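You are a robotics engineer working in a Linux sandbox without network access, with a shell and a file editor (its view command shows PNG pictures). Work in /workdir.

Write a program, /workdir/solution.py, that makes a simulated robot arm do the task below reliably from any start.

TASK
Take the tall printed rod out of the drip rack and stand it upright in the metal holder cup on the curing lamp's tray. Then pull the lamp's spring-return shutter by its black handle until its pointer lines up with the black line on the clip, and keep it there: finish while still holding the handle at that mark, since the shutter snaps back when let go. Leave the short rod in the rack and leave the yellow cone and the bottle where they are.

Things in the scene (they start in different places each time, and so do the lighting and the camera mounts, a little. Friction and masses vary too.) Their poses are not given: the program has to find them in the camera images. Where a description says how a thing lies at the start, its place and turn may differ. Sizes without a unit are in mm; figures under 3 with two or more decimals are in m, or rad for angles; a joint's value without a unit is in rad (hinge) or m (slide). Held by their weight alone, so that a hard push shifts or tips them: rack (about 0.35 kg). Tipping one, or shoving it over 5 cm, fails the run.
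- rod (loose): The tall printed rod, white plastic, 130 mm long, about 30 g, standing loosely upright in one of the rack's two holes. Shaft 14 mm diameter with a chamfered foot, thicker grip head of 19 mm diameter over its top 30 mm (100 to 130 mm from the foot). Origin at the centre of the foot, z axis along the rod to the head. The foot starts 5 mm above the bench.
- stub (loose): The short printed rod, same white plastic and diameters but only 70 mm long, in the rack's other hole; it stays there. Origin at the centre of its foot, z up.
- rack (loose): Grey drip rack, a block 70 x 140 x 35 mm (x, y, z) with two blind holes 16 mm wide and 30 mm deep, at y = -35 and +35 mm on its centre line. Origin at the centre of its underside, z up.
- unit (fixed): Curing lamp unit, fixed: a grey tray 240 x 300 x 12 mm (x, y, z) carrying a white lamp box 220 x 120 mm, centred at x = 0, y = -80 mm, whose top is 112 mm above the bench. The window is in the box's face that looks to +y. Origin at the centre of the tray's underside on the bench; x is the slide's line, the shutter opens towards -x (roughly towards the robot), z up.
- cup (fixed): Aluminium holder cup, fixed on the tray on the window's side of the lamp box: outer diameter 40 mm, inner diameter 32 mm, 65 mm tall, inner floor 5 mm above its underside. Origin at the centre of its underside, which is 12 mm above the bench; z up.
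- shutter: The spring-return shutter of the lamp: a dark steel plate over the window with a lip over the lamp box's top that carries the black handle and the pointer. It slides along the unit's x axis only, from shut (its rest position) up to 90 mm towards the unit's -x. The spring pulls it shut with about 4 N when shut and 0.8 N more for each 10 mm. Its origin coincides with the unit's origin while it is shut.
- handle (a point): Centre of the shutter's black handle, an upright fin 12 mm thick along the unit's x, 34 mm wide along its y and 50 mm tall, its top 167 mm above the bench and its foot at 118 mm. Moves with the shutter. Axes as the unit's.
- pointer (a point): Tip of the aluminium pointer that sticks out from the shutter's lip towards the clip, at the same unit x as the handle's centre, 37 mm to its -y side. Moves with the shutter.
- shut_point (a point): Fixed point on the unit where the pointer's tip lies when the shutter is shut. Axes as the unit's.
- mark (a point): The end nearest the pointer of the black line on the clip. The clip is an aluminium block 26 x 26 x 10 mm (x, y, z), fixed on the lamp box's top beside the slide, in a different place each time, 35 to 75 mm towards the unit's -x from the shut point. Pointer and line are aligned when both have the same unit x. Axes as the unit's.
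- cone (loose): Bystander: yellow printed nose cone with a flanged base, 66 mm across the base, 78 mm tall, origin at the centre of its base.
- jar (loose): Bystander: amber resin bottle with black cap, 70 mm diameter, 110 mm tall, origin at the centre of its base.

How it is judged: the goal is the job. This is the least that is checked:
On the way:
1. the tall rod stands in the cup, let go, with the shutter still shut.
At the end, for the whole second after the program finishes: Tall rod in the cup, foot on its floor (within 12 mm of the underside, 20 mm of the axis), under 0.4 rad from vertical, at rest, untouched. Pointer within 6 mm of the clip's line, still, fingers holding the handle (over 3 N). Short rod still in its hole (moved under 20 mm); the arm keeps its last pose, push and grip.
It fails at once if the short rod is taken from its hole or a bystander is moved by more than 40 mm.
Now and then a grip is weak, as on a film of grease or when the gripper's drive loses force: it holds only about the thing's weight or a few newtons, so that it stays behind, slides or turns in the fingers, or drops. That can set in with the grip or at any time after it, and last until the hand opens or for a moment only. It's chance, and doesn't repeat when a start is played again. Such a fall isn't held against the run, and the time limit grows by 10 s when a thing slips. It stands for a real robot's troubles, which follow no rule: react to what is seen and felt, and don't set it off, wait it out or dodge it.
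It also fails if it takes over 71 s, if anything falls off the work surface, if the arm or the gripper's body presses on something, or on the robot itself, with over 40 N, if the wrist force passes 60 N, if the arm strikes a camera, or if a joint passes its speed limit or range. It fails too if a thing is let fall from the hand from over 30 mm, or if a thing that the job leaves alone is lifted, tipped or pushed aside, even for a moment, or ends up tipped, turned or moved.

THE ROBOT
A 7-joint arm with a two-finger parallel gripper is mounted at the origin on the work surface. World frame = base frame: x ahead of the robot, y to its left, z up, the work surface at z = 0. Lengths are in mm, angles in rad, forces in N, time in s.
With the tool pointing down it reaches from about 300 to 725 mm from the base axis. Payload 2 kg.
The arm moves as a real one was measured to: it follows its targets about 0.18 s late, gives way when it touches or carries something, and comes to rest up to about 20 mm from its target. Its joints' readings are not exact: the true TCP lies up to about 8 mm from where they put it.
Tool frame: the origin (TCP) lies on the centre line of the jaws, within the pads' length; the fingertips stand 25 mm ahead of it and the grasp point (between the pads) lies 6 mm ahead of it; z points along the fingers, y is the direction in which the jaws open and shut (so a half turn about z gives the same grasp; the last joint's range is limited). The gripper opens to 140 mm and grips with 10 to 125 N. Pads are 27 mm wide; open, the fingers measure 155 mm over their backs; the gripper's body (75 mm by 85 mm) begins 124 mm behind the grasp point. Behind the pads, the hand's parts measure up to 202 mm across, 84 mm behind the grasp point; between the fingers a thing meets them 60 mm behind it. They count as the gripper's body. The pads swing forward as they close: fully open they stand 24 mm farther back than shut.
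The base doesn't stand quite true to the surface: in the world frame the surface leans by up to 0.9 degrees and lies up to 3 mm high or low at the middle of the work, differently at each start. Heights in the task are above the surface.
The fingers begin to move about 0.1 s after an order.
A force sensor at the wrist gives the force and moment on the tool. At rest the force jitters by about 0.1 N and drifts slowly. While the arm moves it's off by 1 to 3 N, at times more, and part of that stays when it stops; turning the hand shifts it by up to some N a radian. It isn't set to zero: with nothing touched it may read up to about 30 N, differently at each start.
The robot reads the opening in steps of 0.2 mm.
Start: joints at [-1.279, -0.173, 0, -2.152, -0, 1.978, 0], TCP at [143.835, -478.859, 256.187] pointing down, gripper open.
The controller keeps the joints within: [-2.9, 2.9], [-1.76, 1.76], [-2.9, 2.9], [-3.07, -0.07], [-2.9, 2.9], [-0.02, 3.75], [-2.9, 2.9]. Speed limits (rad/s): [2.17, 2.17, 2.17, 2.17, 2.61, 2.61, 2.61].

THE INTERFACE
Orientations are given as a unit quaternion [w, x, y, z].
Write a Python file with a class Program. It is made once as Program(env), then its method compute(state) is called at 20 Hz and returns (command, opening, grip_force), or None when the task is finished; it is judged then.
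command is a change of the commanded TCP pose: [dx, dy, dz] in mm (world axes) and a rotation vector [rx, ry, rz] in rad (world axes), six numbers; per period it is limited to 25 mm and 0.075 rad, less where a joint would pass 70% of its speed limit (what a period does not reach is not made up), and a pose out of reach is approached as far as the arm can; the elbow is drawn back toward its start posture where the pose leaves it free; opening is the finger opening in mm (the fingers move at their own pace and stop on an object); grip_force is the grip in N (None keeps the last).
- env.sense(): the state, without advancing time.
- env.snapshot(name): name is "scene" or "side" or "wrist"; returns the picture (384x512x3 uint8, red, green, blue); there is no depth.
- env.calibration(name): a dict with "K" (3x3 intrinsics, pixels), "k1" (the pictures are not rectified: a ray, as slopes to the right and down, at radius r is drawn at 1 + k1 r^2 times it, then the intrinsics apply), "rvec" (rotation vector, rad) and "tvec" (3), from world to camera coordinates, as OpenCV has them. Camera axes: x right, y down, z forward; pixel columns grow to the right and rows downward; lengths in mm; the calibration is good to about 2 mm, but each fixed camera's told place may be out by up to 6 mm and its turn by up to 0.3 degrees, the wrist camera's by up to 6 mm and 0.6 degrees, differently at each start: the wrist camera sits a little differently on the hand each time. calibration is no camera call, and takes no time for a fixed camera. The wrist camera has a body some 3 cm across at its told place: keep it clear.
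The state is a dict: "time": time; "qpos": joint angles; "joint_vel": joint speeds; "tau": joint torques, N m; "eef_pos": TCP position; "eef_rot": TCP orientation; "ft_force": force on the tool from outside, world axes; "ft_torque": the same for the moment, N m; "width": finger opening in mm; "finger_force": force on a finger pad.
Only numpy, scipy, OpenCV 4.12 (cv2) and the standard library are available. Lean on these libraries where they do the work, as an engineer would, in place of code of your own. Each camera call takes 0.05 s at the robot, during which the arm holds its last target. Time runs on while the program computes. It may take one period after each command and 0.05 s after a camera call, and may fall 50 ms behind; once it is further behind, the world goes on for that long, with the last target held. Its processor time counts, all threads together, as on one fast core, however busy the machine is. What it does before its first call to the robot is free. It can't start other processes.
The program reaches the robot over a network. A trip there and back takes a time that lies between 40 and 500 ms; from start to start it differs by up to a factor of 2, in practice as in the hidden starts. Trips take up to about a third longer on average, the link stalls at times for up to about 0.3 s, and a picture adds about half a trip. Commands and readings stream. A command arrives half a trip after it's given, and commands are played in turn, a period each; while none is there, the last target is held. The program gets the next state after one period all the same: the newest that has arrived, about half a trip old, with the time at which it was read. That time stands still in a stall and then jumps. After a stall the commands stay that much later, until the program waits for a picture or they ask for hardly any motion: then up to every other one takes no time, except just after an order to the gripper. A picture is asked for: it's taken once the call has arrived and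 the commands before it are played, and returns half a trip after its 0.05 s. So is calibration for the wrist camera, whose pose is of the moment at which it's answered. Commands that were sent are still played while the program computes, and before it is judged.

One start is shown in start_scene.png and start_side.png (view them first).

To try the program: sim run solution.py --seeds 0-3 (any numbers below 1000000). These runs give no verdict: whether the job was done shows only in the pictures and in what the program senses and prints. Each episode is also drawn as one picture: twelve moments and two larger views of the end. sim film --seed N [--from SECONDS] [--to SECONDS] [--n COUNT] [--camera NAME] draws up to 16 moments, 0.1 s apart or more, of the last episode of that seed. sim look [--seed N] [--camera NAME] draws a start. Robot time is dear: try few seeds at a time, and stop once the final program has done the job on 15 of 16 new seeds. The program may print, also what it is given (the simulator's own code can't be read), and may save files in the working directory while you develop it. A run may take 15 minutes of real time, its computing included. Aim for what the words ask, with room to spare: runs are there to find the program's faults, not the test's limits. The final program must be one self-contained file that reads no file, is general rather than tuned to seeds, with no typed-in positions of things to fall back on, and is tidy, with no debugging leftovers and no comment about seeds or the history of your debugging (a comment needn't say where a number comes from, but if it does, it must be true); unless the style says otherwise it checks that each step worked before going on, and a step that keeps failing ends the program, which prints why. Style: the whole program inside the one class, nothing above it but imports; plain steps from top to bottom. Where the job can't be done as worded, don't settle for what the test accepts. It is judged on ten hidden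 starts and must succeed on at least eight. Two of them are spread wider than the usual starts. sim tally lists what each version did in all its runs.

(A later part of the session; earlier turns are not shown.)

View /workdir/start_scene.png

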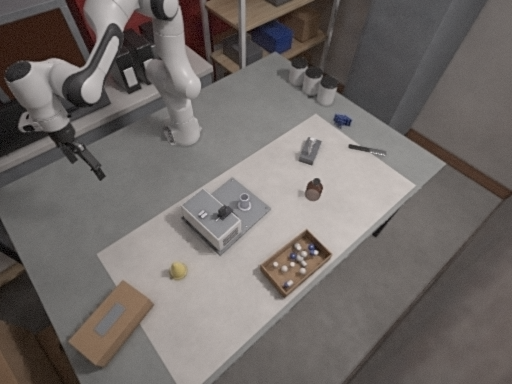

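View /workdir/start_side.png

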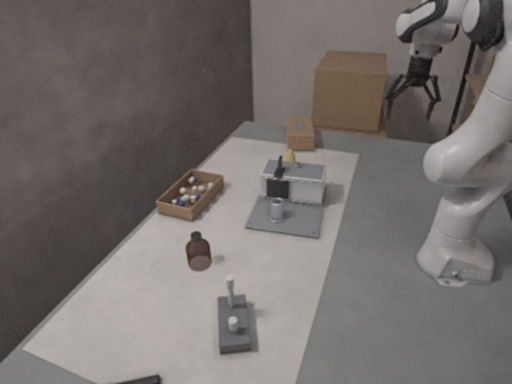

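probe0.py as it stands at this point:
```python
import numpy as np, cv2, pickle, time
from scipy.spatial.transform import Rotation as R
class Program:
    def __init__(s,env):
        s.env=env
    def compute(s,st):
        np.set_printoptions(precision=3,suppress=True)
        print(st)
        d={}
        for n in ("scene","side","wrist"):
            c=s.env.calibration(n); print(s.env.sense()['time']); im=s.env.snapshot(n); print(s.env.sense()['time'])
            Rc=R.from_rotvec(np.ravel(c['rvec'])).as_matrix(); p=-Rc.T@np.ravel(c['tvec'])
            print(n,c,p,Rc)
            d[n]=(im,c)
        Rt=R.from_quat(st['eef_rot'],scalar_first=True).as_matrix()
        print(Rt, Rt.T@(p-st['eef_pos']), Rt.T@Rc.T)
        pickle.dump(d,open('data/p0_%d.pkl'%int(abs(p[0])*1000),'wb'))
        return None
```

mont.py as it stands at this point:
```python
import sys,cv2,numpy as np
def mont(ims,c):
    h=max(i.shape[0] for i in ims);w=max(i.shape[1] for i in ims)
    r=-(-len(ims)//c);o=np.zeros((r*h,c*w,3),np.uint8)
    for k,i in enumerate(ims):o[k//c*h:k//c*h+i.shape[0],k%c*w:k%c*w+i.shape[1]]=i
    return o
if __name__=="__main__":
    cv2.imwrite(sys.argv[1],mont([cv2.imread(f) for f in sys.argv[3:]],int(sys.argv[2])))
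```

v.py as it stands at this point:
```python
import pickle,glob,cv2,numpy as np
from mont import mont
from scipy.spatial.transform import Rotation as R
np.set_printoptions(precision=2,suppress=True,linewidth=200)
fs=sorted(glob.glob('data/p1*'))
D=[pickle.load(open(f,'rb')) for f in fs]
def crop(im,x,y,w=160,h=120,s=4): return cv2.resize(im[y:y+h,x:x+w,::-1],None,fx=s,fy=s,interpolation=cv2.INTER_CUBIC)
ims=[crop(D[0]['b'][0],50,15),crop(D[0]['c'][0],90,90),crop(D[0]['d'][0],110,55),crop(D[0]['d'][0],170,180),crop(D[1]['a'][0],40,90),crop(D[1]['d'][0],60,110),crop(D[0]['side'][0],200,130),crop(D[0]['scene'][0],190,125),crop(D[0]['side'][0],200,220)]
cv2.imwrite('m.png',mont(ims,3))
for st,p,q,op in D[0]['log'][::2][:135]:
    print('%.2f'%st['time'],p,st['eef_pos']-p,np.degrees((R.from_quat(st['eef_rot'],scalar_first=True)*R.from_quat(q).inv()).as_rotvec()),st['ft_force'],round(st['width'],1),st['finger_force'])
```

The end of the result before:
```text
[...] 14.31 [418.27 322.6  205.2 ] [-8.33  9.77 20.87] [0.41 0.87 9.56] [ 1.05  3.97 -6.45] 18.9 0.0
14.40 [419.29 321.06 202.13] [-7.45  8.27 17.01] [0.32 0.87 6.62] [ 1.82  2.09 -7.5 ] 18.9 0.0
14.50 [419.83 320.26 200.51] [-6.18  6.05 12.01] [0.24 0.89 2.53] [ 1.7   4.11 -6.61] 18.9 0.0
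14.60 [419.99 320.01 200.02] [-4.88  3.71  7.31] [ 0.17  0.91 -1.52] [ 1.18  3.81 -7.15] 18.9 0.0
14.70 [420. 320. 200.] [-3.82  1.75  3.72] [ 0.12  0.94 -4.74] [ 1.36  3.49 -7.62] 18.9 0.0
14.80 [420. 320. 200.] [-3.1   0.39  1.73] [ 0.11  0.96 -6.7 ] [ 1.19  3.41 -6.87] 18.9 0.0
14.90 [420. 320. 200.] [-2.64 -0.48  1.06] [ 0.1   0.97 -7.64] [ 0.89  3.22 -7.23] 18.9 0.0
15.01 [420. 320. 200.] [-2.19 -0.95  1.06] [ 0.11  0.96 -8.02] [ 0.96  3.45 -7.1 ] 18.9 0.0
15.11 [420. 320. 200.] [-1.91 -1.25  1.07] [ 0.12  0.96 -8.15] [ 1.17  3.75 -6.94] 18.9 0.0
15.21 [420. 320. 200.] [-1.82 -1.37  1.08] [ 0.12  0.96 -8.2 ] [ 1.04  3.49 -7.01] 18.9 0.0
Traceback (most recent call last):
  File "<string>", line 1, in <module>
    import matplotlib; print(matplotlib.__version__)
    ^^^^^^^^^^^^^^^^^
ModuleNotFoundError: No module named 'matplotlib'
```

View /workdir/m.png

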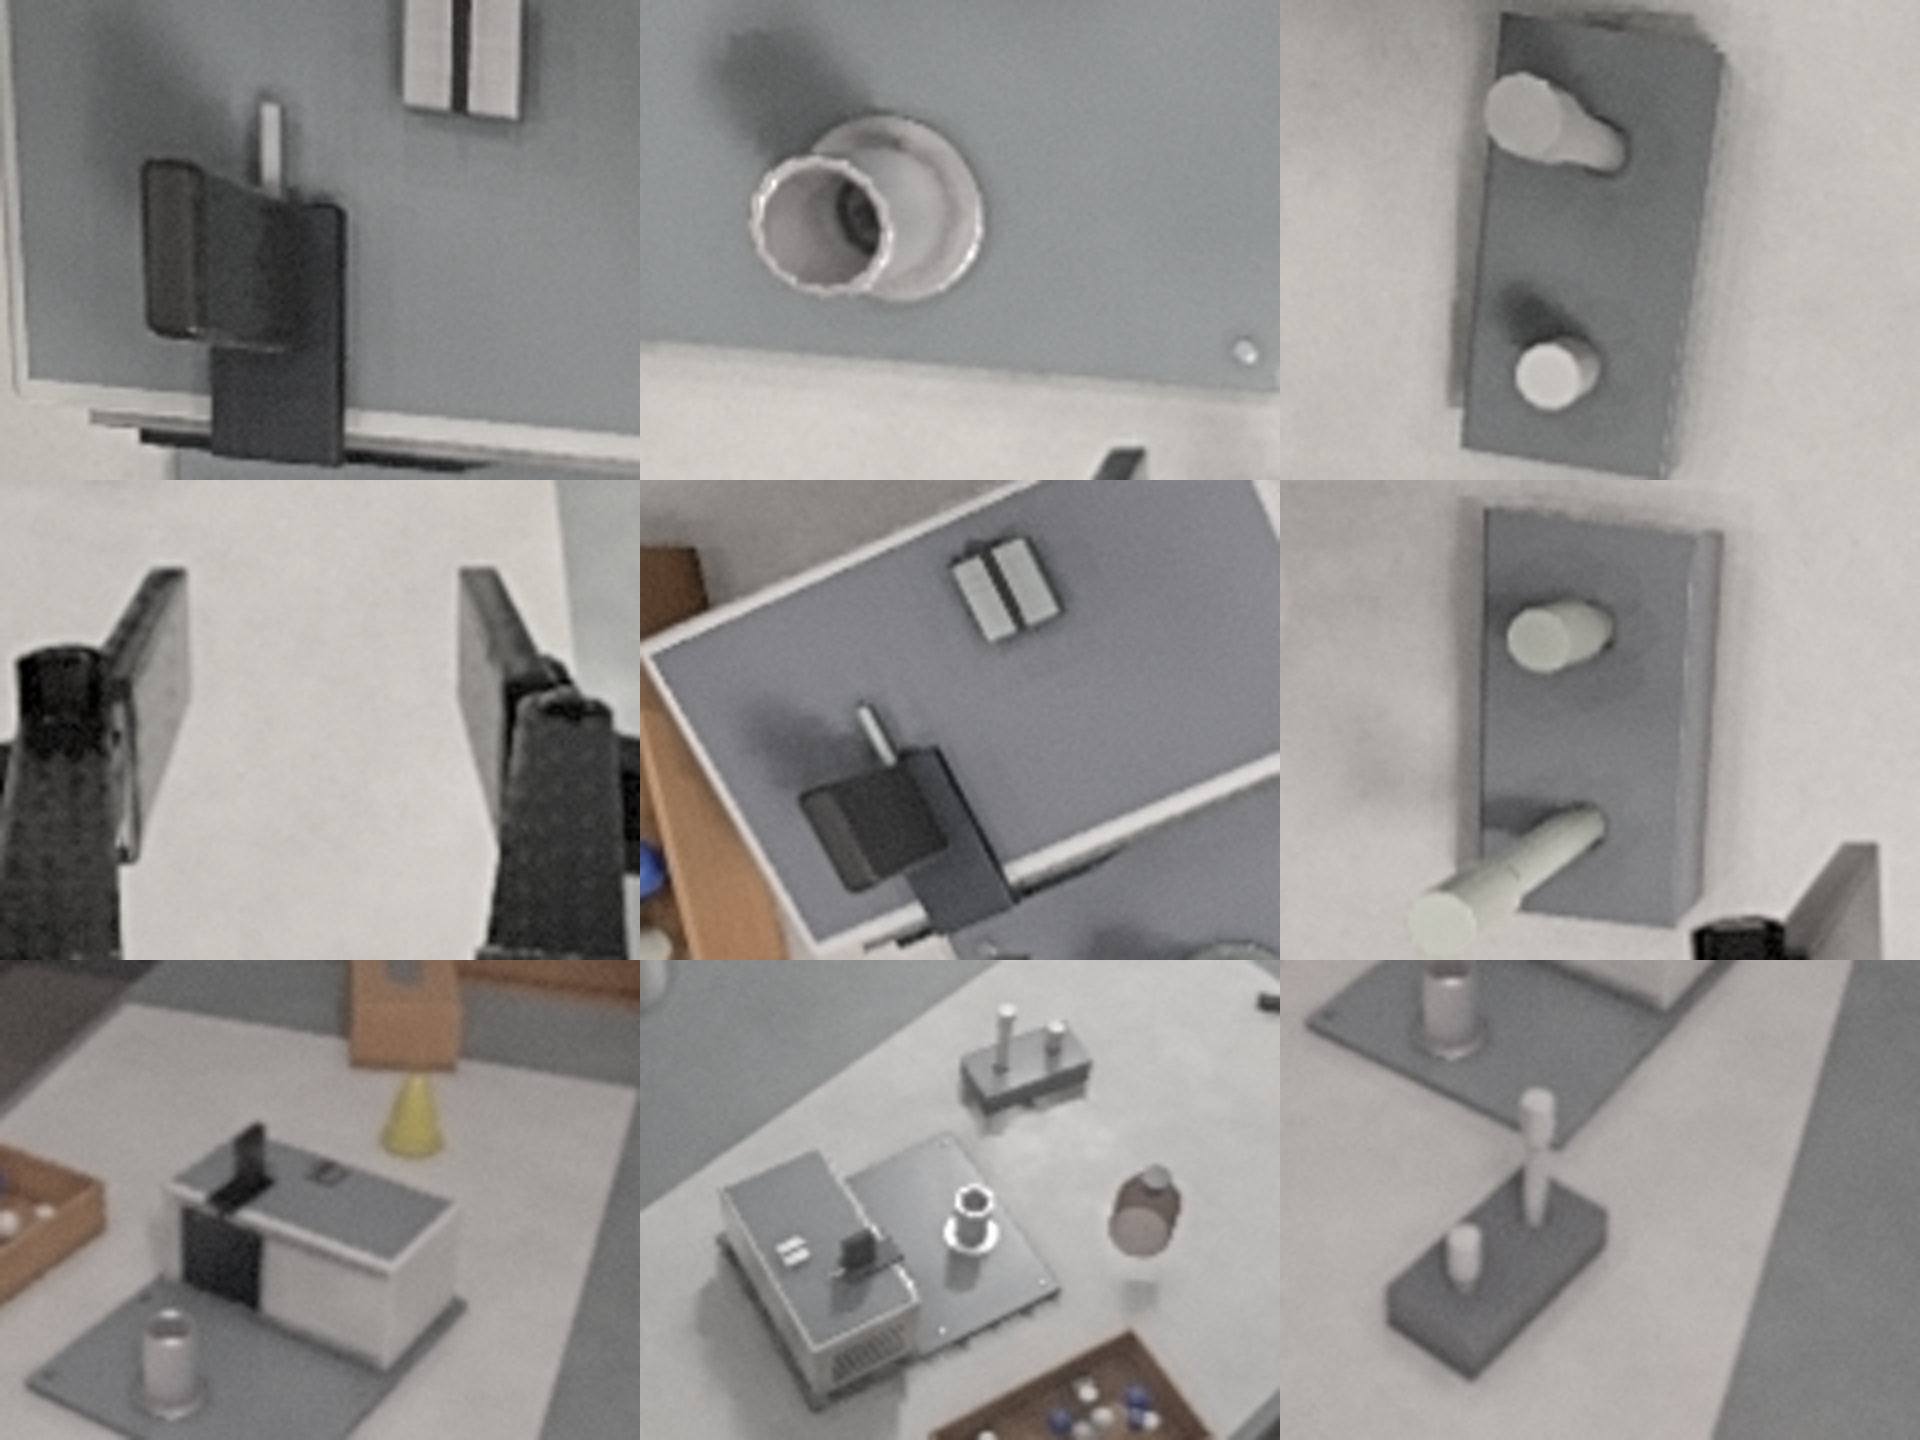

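```bash
cd /workdir; cat > probe0.py <<'E'
import pickle
class Program:
    def __init__(s,env):
        s.env=env
    def compute(s,st):
        d={n:(s.env.snapshot(n),s.env.calibration(n),s.env.sense()) for n in ("scene","side","wrist")}
        pickle.dump(d,open('data/last.pkl','wb'))
        return None
E
for s in $(seq 0 19); do sim run probe0.py --seeds $s | head -1; mv data/last.pkl data/s$s.pkl; done
cat > v.py <<'E'
import pickle,glob,cv2
from mont import mont
D=[pickle.load(open(f'data/s{i}.pkl','rb')) for i in range(20)]
cv2.imwrite('m.png',mont([d['side'][0][90:,60:420,::-1] for d in D],5))
cv2.imwrite('m2.png',mont([cv2.resize(d['wrist'][0][190:290,90:420,::-1],None,fx=1.5,fy=1.5) for d in D],4))
E
python3 v.py
```

View /workdir/m.png

View /workdir/m2.png

```text
seed 0: ran (1.97 s)
seed 1: ran (2.06 s)
seed 2: ran (2.13 s)
seed 3: ran (1.97 s)
seed 4: ran (1.97 s)
seed 5: ran (1.91 s)
seed 6: ran (1.92 s)
seed 7: ran (2.01 s)
seed 8: ran (1.94 s)
seed 9: ran (1.89 s)
seed 10: ran (2.07 s)
seed 11: ran (1.84 s)
seed 12: ran (1.9 s)
seed 13: ran (1.97 s)
seed 14: ran (1.92 s)
seed 15: ran (1.98 s)
seed 16: ran (2.12 s)
seed 17: ran (1.92 s)
seed 18: ran (1.86 s)
seed 19: ran (1.83 s)
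```

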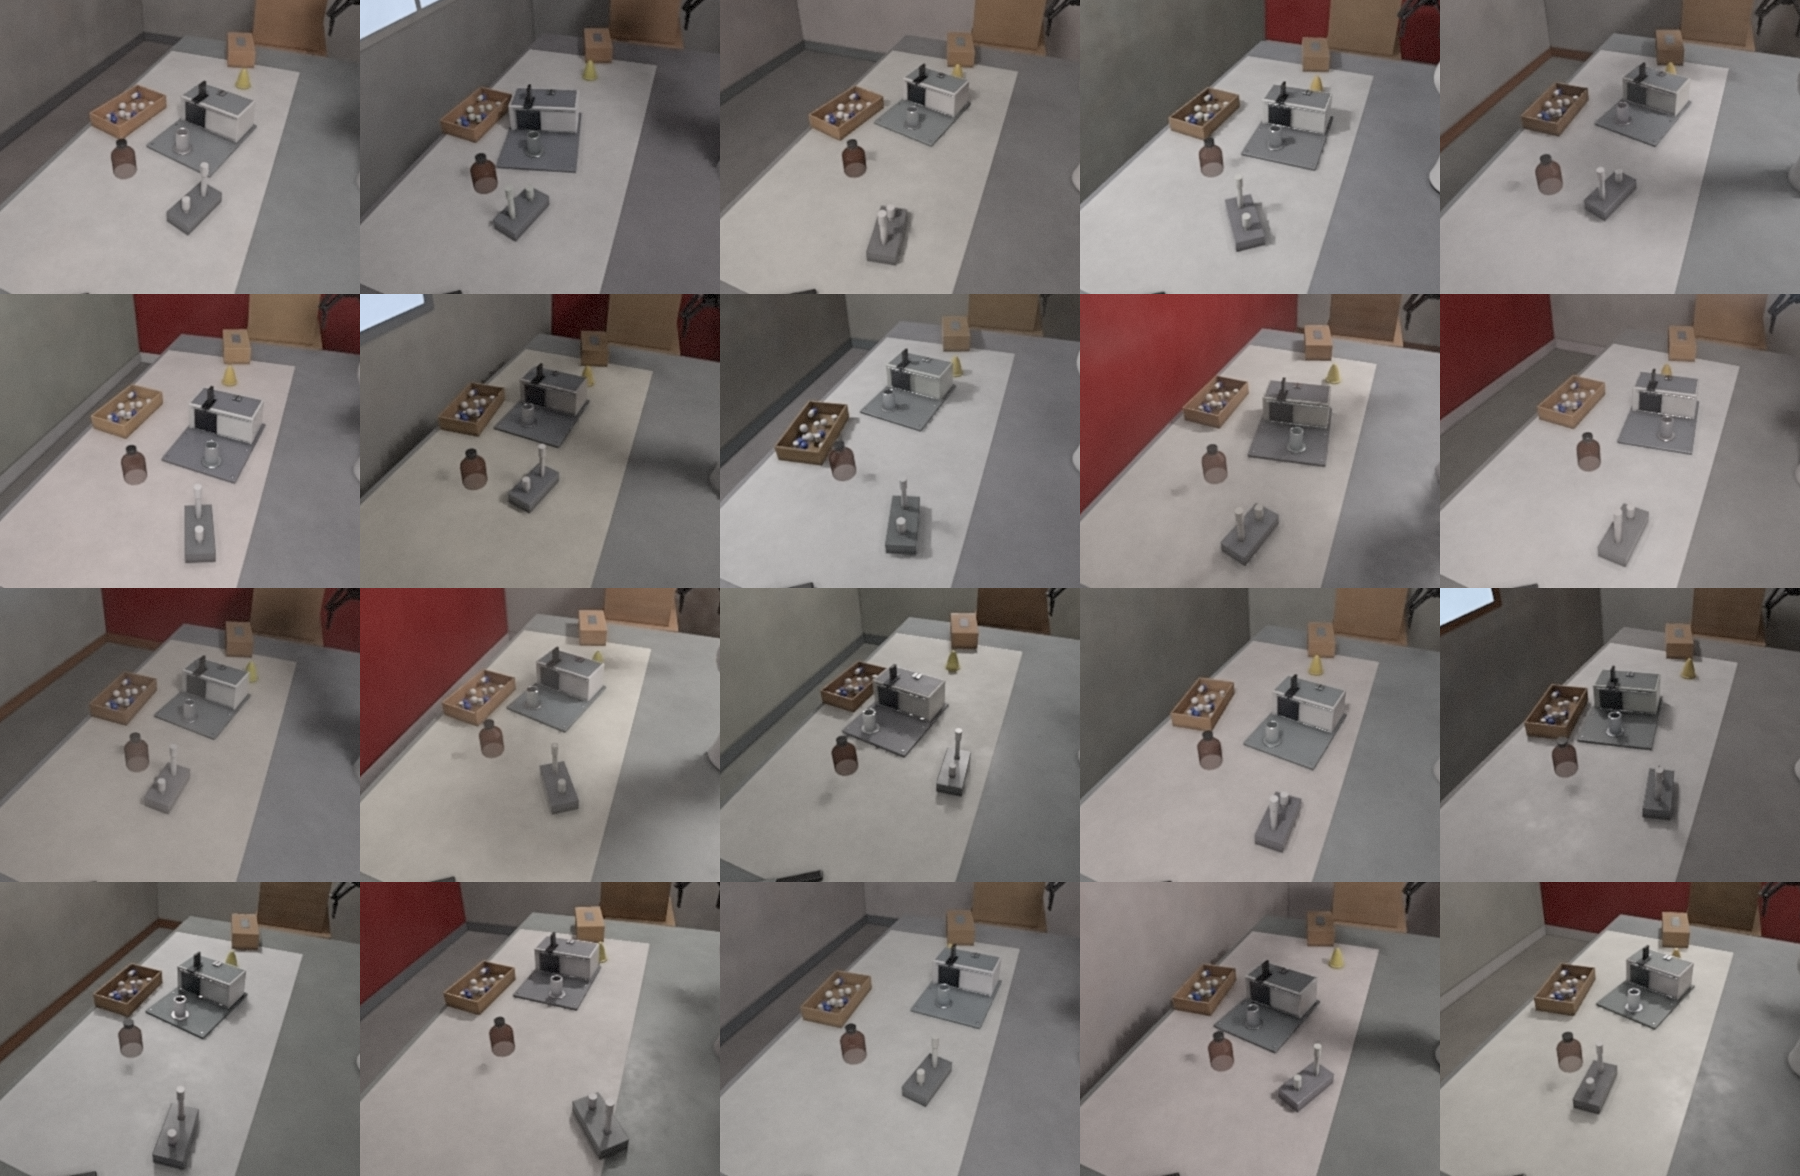

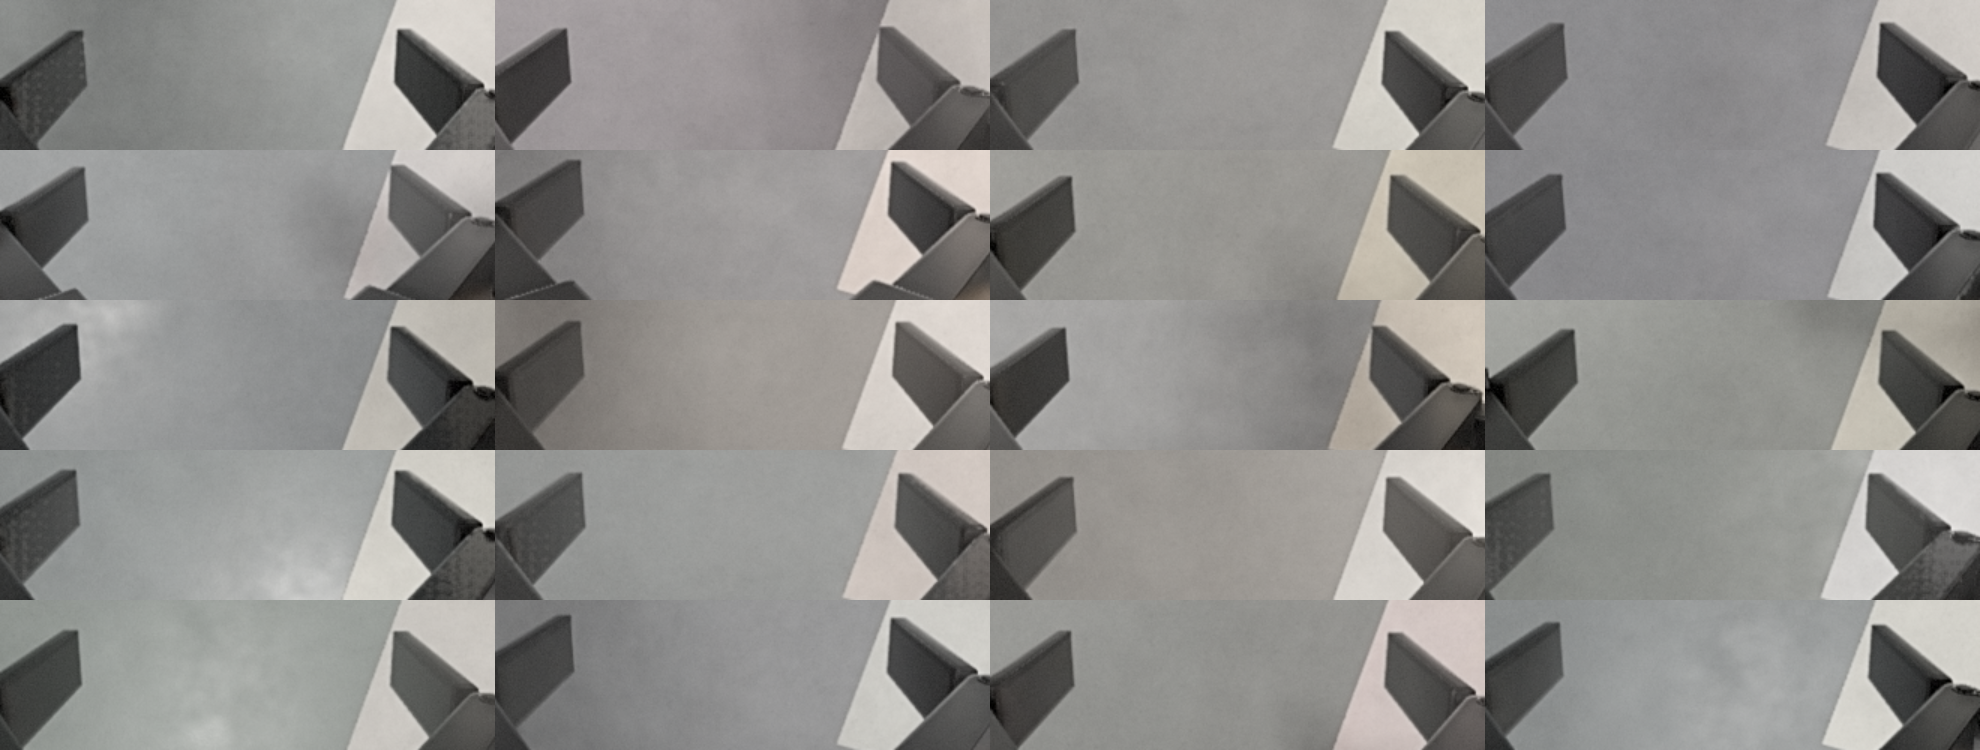

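```bash
cd /workdir; cat > lib.py <<'E'
import numpy as np,cv2,pickle,glob
from scipy.spatial.transform import Rotation as R
from scipy.optimize import minimize
from mont import mont
np.set_printoptions(precision=2,suppress=True,linewidth=200)
def mk(e):
    im,c,st=e
    Rc=R.from_rotvec(np.ravel(c['rvec'])).as_matrix()
    return dict(rgb=im,img=np.log(cv2.GaussianBlur(im.mean(2).astype(np.float32),(0,0),.7)+10),K=c['K'],k1=c['k1'],R=Rc,eye=-Rc.T@np.ravel(c['tvec']),Rt=R.from_quat(st['eef_rot'],scalar_first=True).as_matrix(),p=st['eef_pos'])
def proj(v,P):
    q=(P-v['eye'])@v['R'].T; s=q[...,:2]/q[...,2:]; s=s*(1+v['k1']*(s*s).sum(-1,keepdims=True))
    return (s*v['K'][0,0]+v['K'][:2,2]).astype(np.float32)
def samp(v,P,k='img'):
    u=proj(v,P); 
    if u.ndim==2: return cv2.remap(v[k],u[None],None,cv2.INTER_LINEAR)[0]
    return cv2.remap(v[k],u,None,cv2.INTER_CUBIC)
def nm(f,x0,s):
    x0=np.array(x0,float)
    r=minimize(lambda x:-f(x),x0,method='Nelder-Mead',options=dict(initial_simplex=np.vstack([x0,x0+np.diag(s)]),xatol=.01,fatol=1e-5));return r.x,-r.fun
def seg(a,b,n,N=10):
    return np.c_[np.linspace(a,b,N),np.tile(n,(N,1))]
def sc(v,P,N,g):
    c=samp(v,P+g*N)-samp(v,P-g*N); return np.mean(c/(abs(c)+.2))
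E
cat > v.py <<'E'
from lib import *
M=np.vstack([np.vstack([seg([-11,70*s,1],[11,70*s,1],[0,-s,0]),seg([13.5,70*s,-1],[13.5,70*s,-25],[1,0,0]),seg([-13.5,71*s,1],[-13.5,75*s,1],[-1,0,0],4)]) for s in (1,-1)])
out=[]
for i in range(20):
    v=mk(pickle.load(open(f'data/s{i}.pkl','rb'))['wrist'])
    def f(x,g):
        P=M[:,:3].copy(); P[:,0]*=1+x[4]/13.5
        P=R.from_rotvec([0,0,x[3]/70]).apply(P)+x[:3]
        return sc(v,P@v['Rt'].T+v['p'],M[:,3:]@v['Rt'].T,g)
    x=max(([a,b,c,0,0] for a in range(-12,13,2) for b in range(-12,13,2) for c in (-6,0,6)),key=lambda x:f(np.array(x),2))
    for g in (2,.7): x,s=nm(lambda x:f(x,g),x,[1]*5)
    print(i,x,s); out.append(x)
print(np.mean(out,0),np.std(out,0))
ims=[]
for fn,x0 in zip(sorted(glob.glob('data/p1*')),([540,30,0,-.1],[620,70,0,.4])):
  d=pickle.load(open(fn,'rb'))
  v=mk(d['a'])
  def rect(a,b,z): return np.vstack([seg([-a+5,-80+s*b,z],[a-5,-80+s*b,z],[0,s,0]) for s in (1,-1)]+[seg([s*a,-80-b+5,z],[s*a,-85+b,z],[s,0,0]) for s in (1,-1)])
  tray=np.vstack([seg([-110,150,12],[110,150,12],[0,1,0])]+[seg([s*120,20,12],[s*120,140,12],[s,0,0]) for s in (1,-1)])
  def f(x,g):
      m=np.vstack([rect(x[4],x[5],112),tray]); r=R.from_rotvec([0,0,x[3]])
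      return sc(v,r.apply(m[:,:3])+x[:3],r.apply(m[:,3:]),g)
  x=max(([x0[0]+a,x0[1]+b,0,x0[3]+c,105,55] for a in range(-60,61,5) for b in range(-60,61,5) for c in np.arange(-.8,.8,.05)),key=lambda x:f(np.array(x),4))
  for g in (3,1.5): x,s=nm(lambda x:f(x,g),x,[2,2,2,.02,1,1])
  print(x,s)
  r=R.from_rotvec([0,0,x[3]]).as_matrix()
  for k,z in (('a',112),('a',167),('c',12)):
    v=mk(d[k]); X,Y=np.meshgrid(np.arange(-130,130,.4),np.arange(-160,0,.4)+(z==12)*160)
    im=samp(v,np.stack([X,Y,X*0+z],-1)@r.T+x[:3],'rgb')[...,::-1].copy()
    for a in range(-120,121,20):
      for b in range(-160,1,20): cv2.circle(im,(int((a+130)/.4),int((b+160)/.4)),1+(a==0 or b==-80),(0,0,255),-1)
    ims.append(im)
cv2.imwrite('m.png',mont(ims,3))
E
python3 v.py
```

View /workdir/m.png

```text
0 [ 3.04 -1.25 -4.22 -0.62 -0.85] 0.7077336311340332
1 [ 2.39  4.21 -2.74 -0.34 -0.96] 0.6952400207519531
2 [ 3.9  -1.14 -1.24  0.44 -0.97] 0.6887257695198059
3 [-0.41  0.21 -5.1  -0.22 -0.93] 0.709017276763916
4 [-1.65  0.1   2.07 -0.56 -0.95] 0.6664652228355408
5 [-4.74 -1.5  -0.16  0.31 -0.99] 0.6945538520812988
6 [ 0.51 -1.6  -6.59 -0.32 -1.03] 0.7072977423667908
7 [ 0.15  1.43 -3.88 -0.33 -0.8 ] 0.7214695811271667
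8 [ 1.25  1.62 -3.27  0.61 -0.89] 0.7462849020957947
9 [-0.68 -2.51 -3.79  0.06 -0.73] 0.651853621006012
10 [ 2.84  4.1   0.94 -0.32 -0.86] 0.717972993850708
11 [ 4.19 -2.32  0.12  0.22 -0.84] 0.7202737927436829
12 [-2.07  0.77 -6.02  0.12 -0.92] 0.7065574526786804
13 [-0.26 -3.33 -4.71  0.2  -0.87] 0.6716852784156799
14 [ 1.95 -0.96 -3.26 -0.07 -0.84] 0.6570215821266174
15 [-0.42  5.75 -6.21 -0.1  -0.96] 0.6713931560516357
16 [ 3.16  0.73 -4.9   0.27 -0.87] 0.7013209462165833
17 [-3.71  0.7  -6.49  0.55 -0.88] 0.6914057731628418
18 [ 3.31 -0.86 -6.19  0.33 -0.99] 0.6992443203926086
19 [ 0.6   3.11 -2.21  0.44 -0.94] 0.6948640942573547
[ 0.67  0.36 -3.39  0.03 -0.9 ] [2.43 2.38 2.53 0.36 0.07]
[555.15 -20.81   9.63  -0.24 103.76  52.08] 0.2889252305030823
[617.09  13.67   0.47   0.24 103.9   54.24] 0.4515189528465271
```

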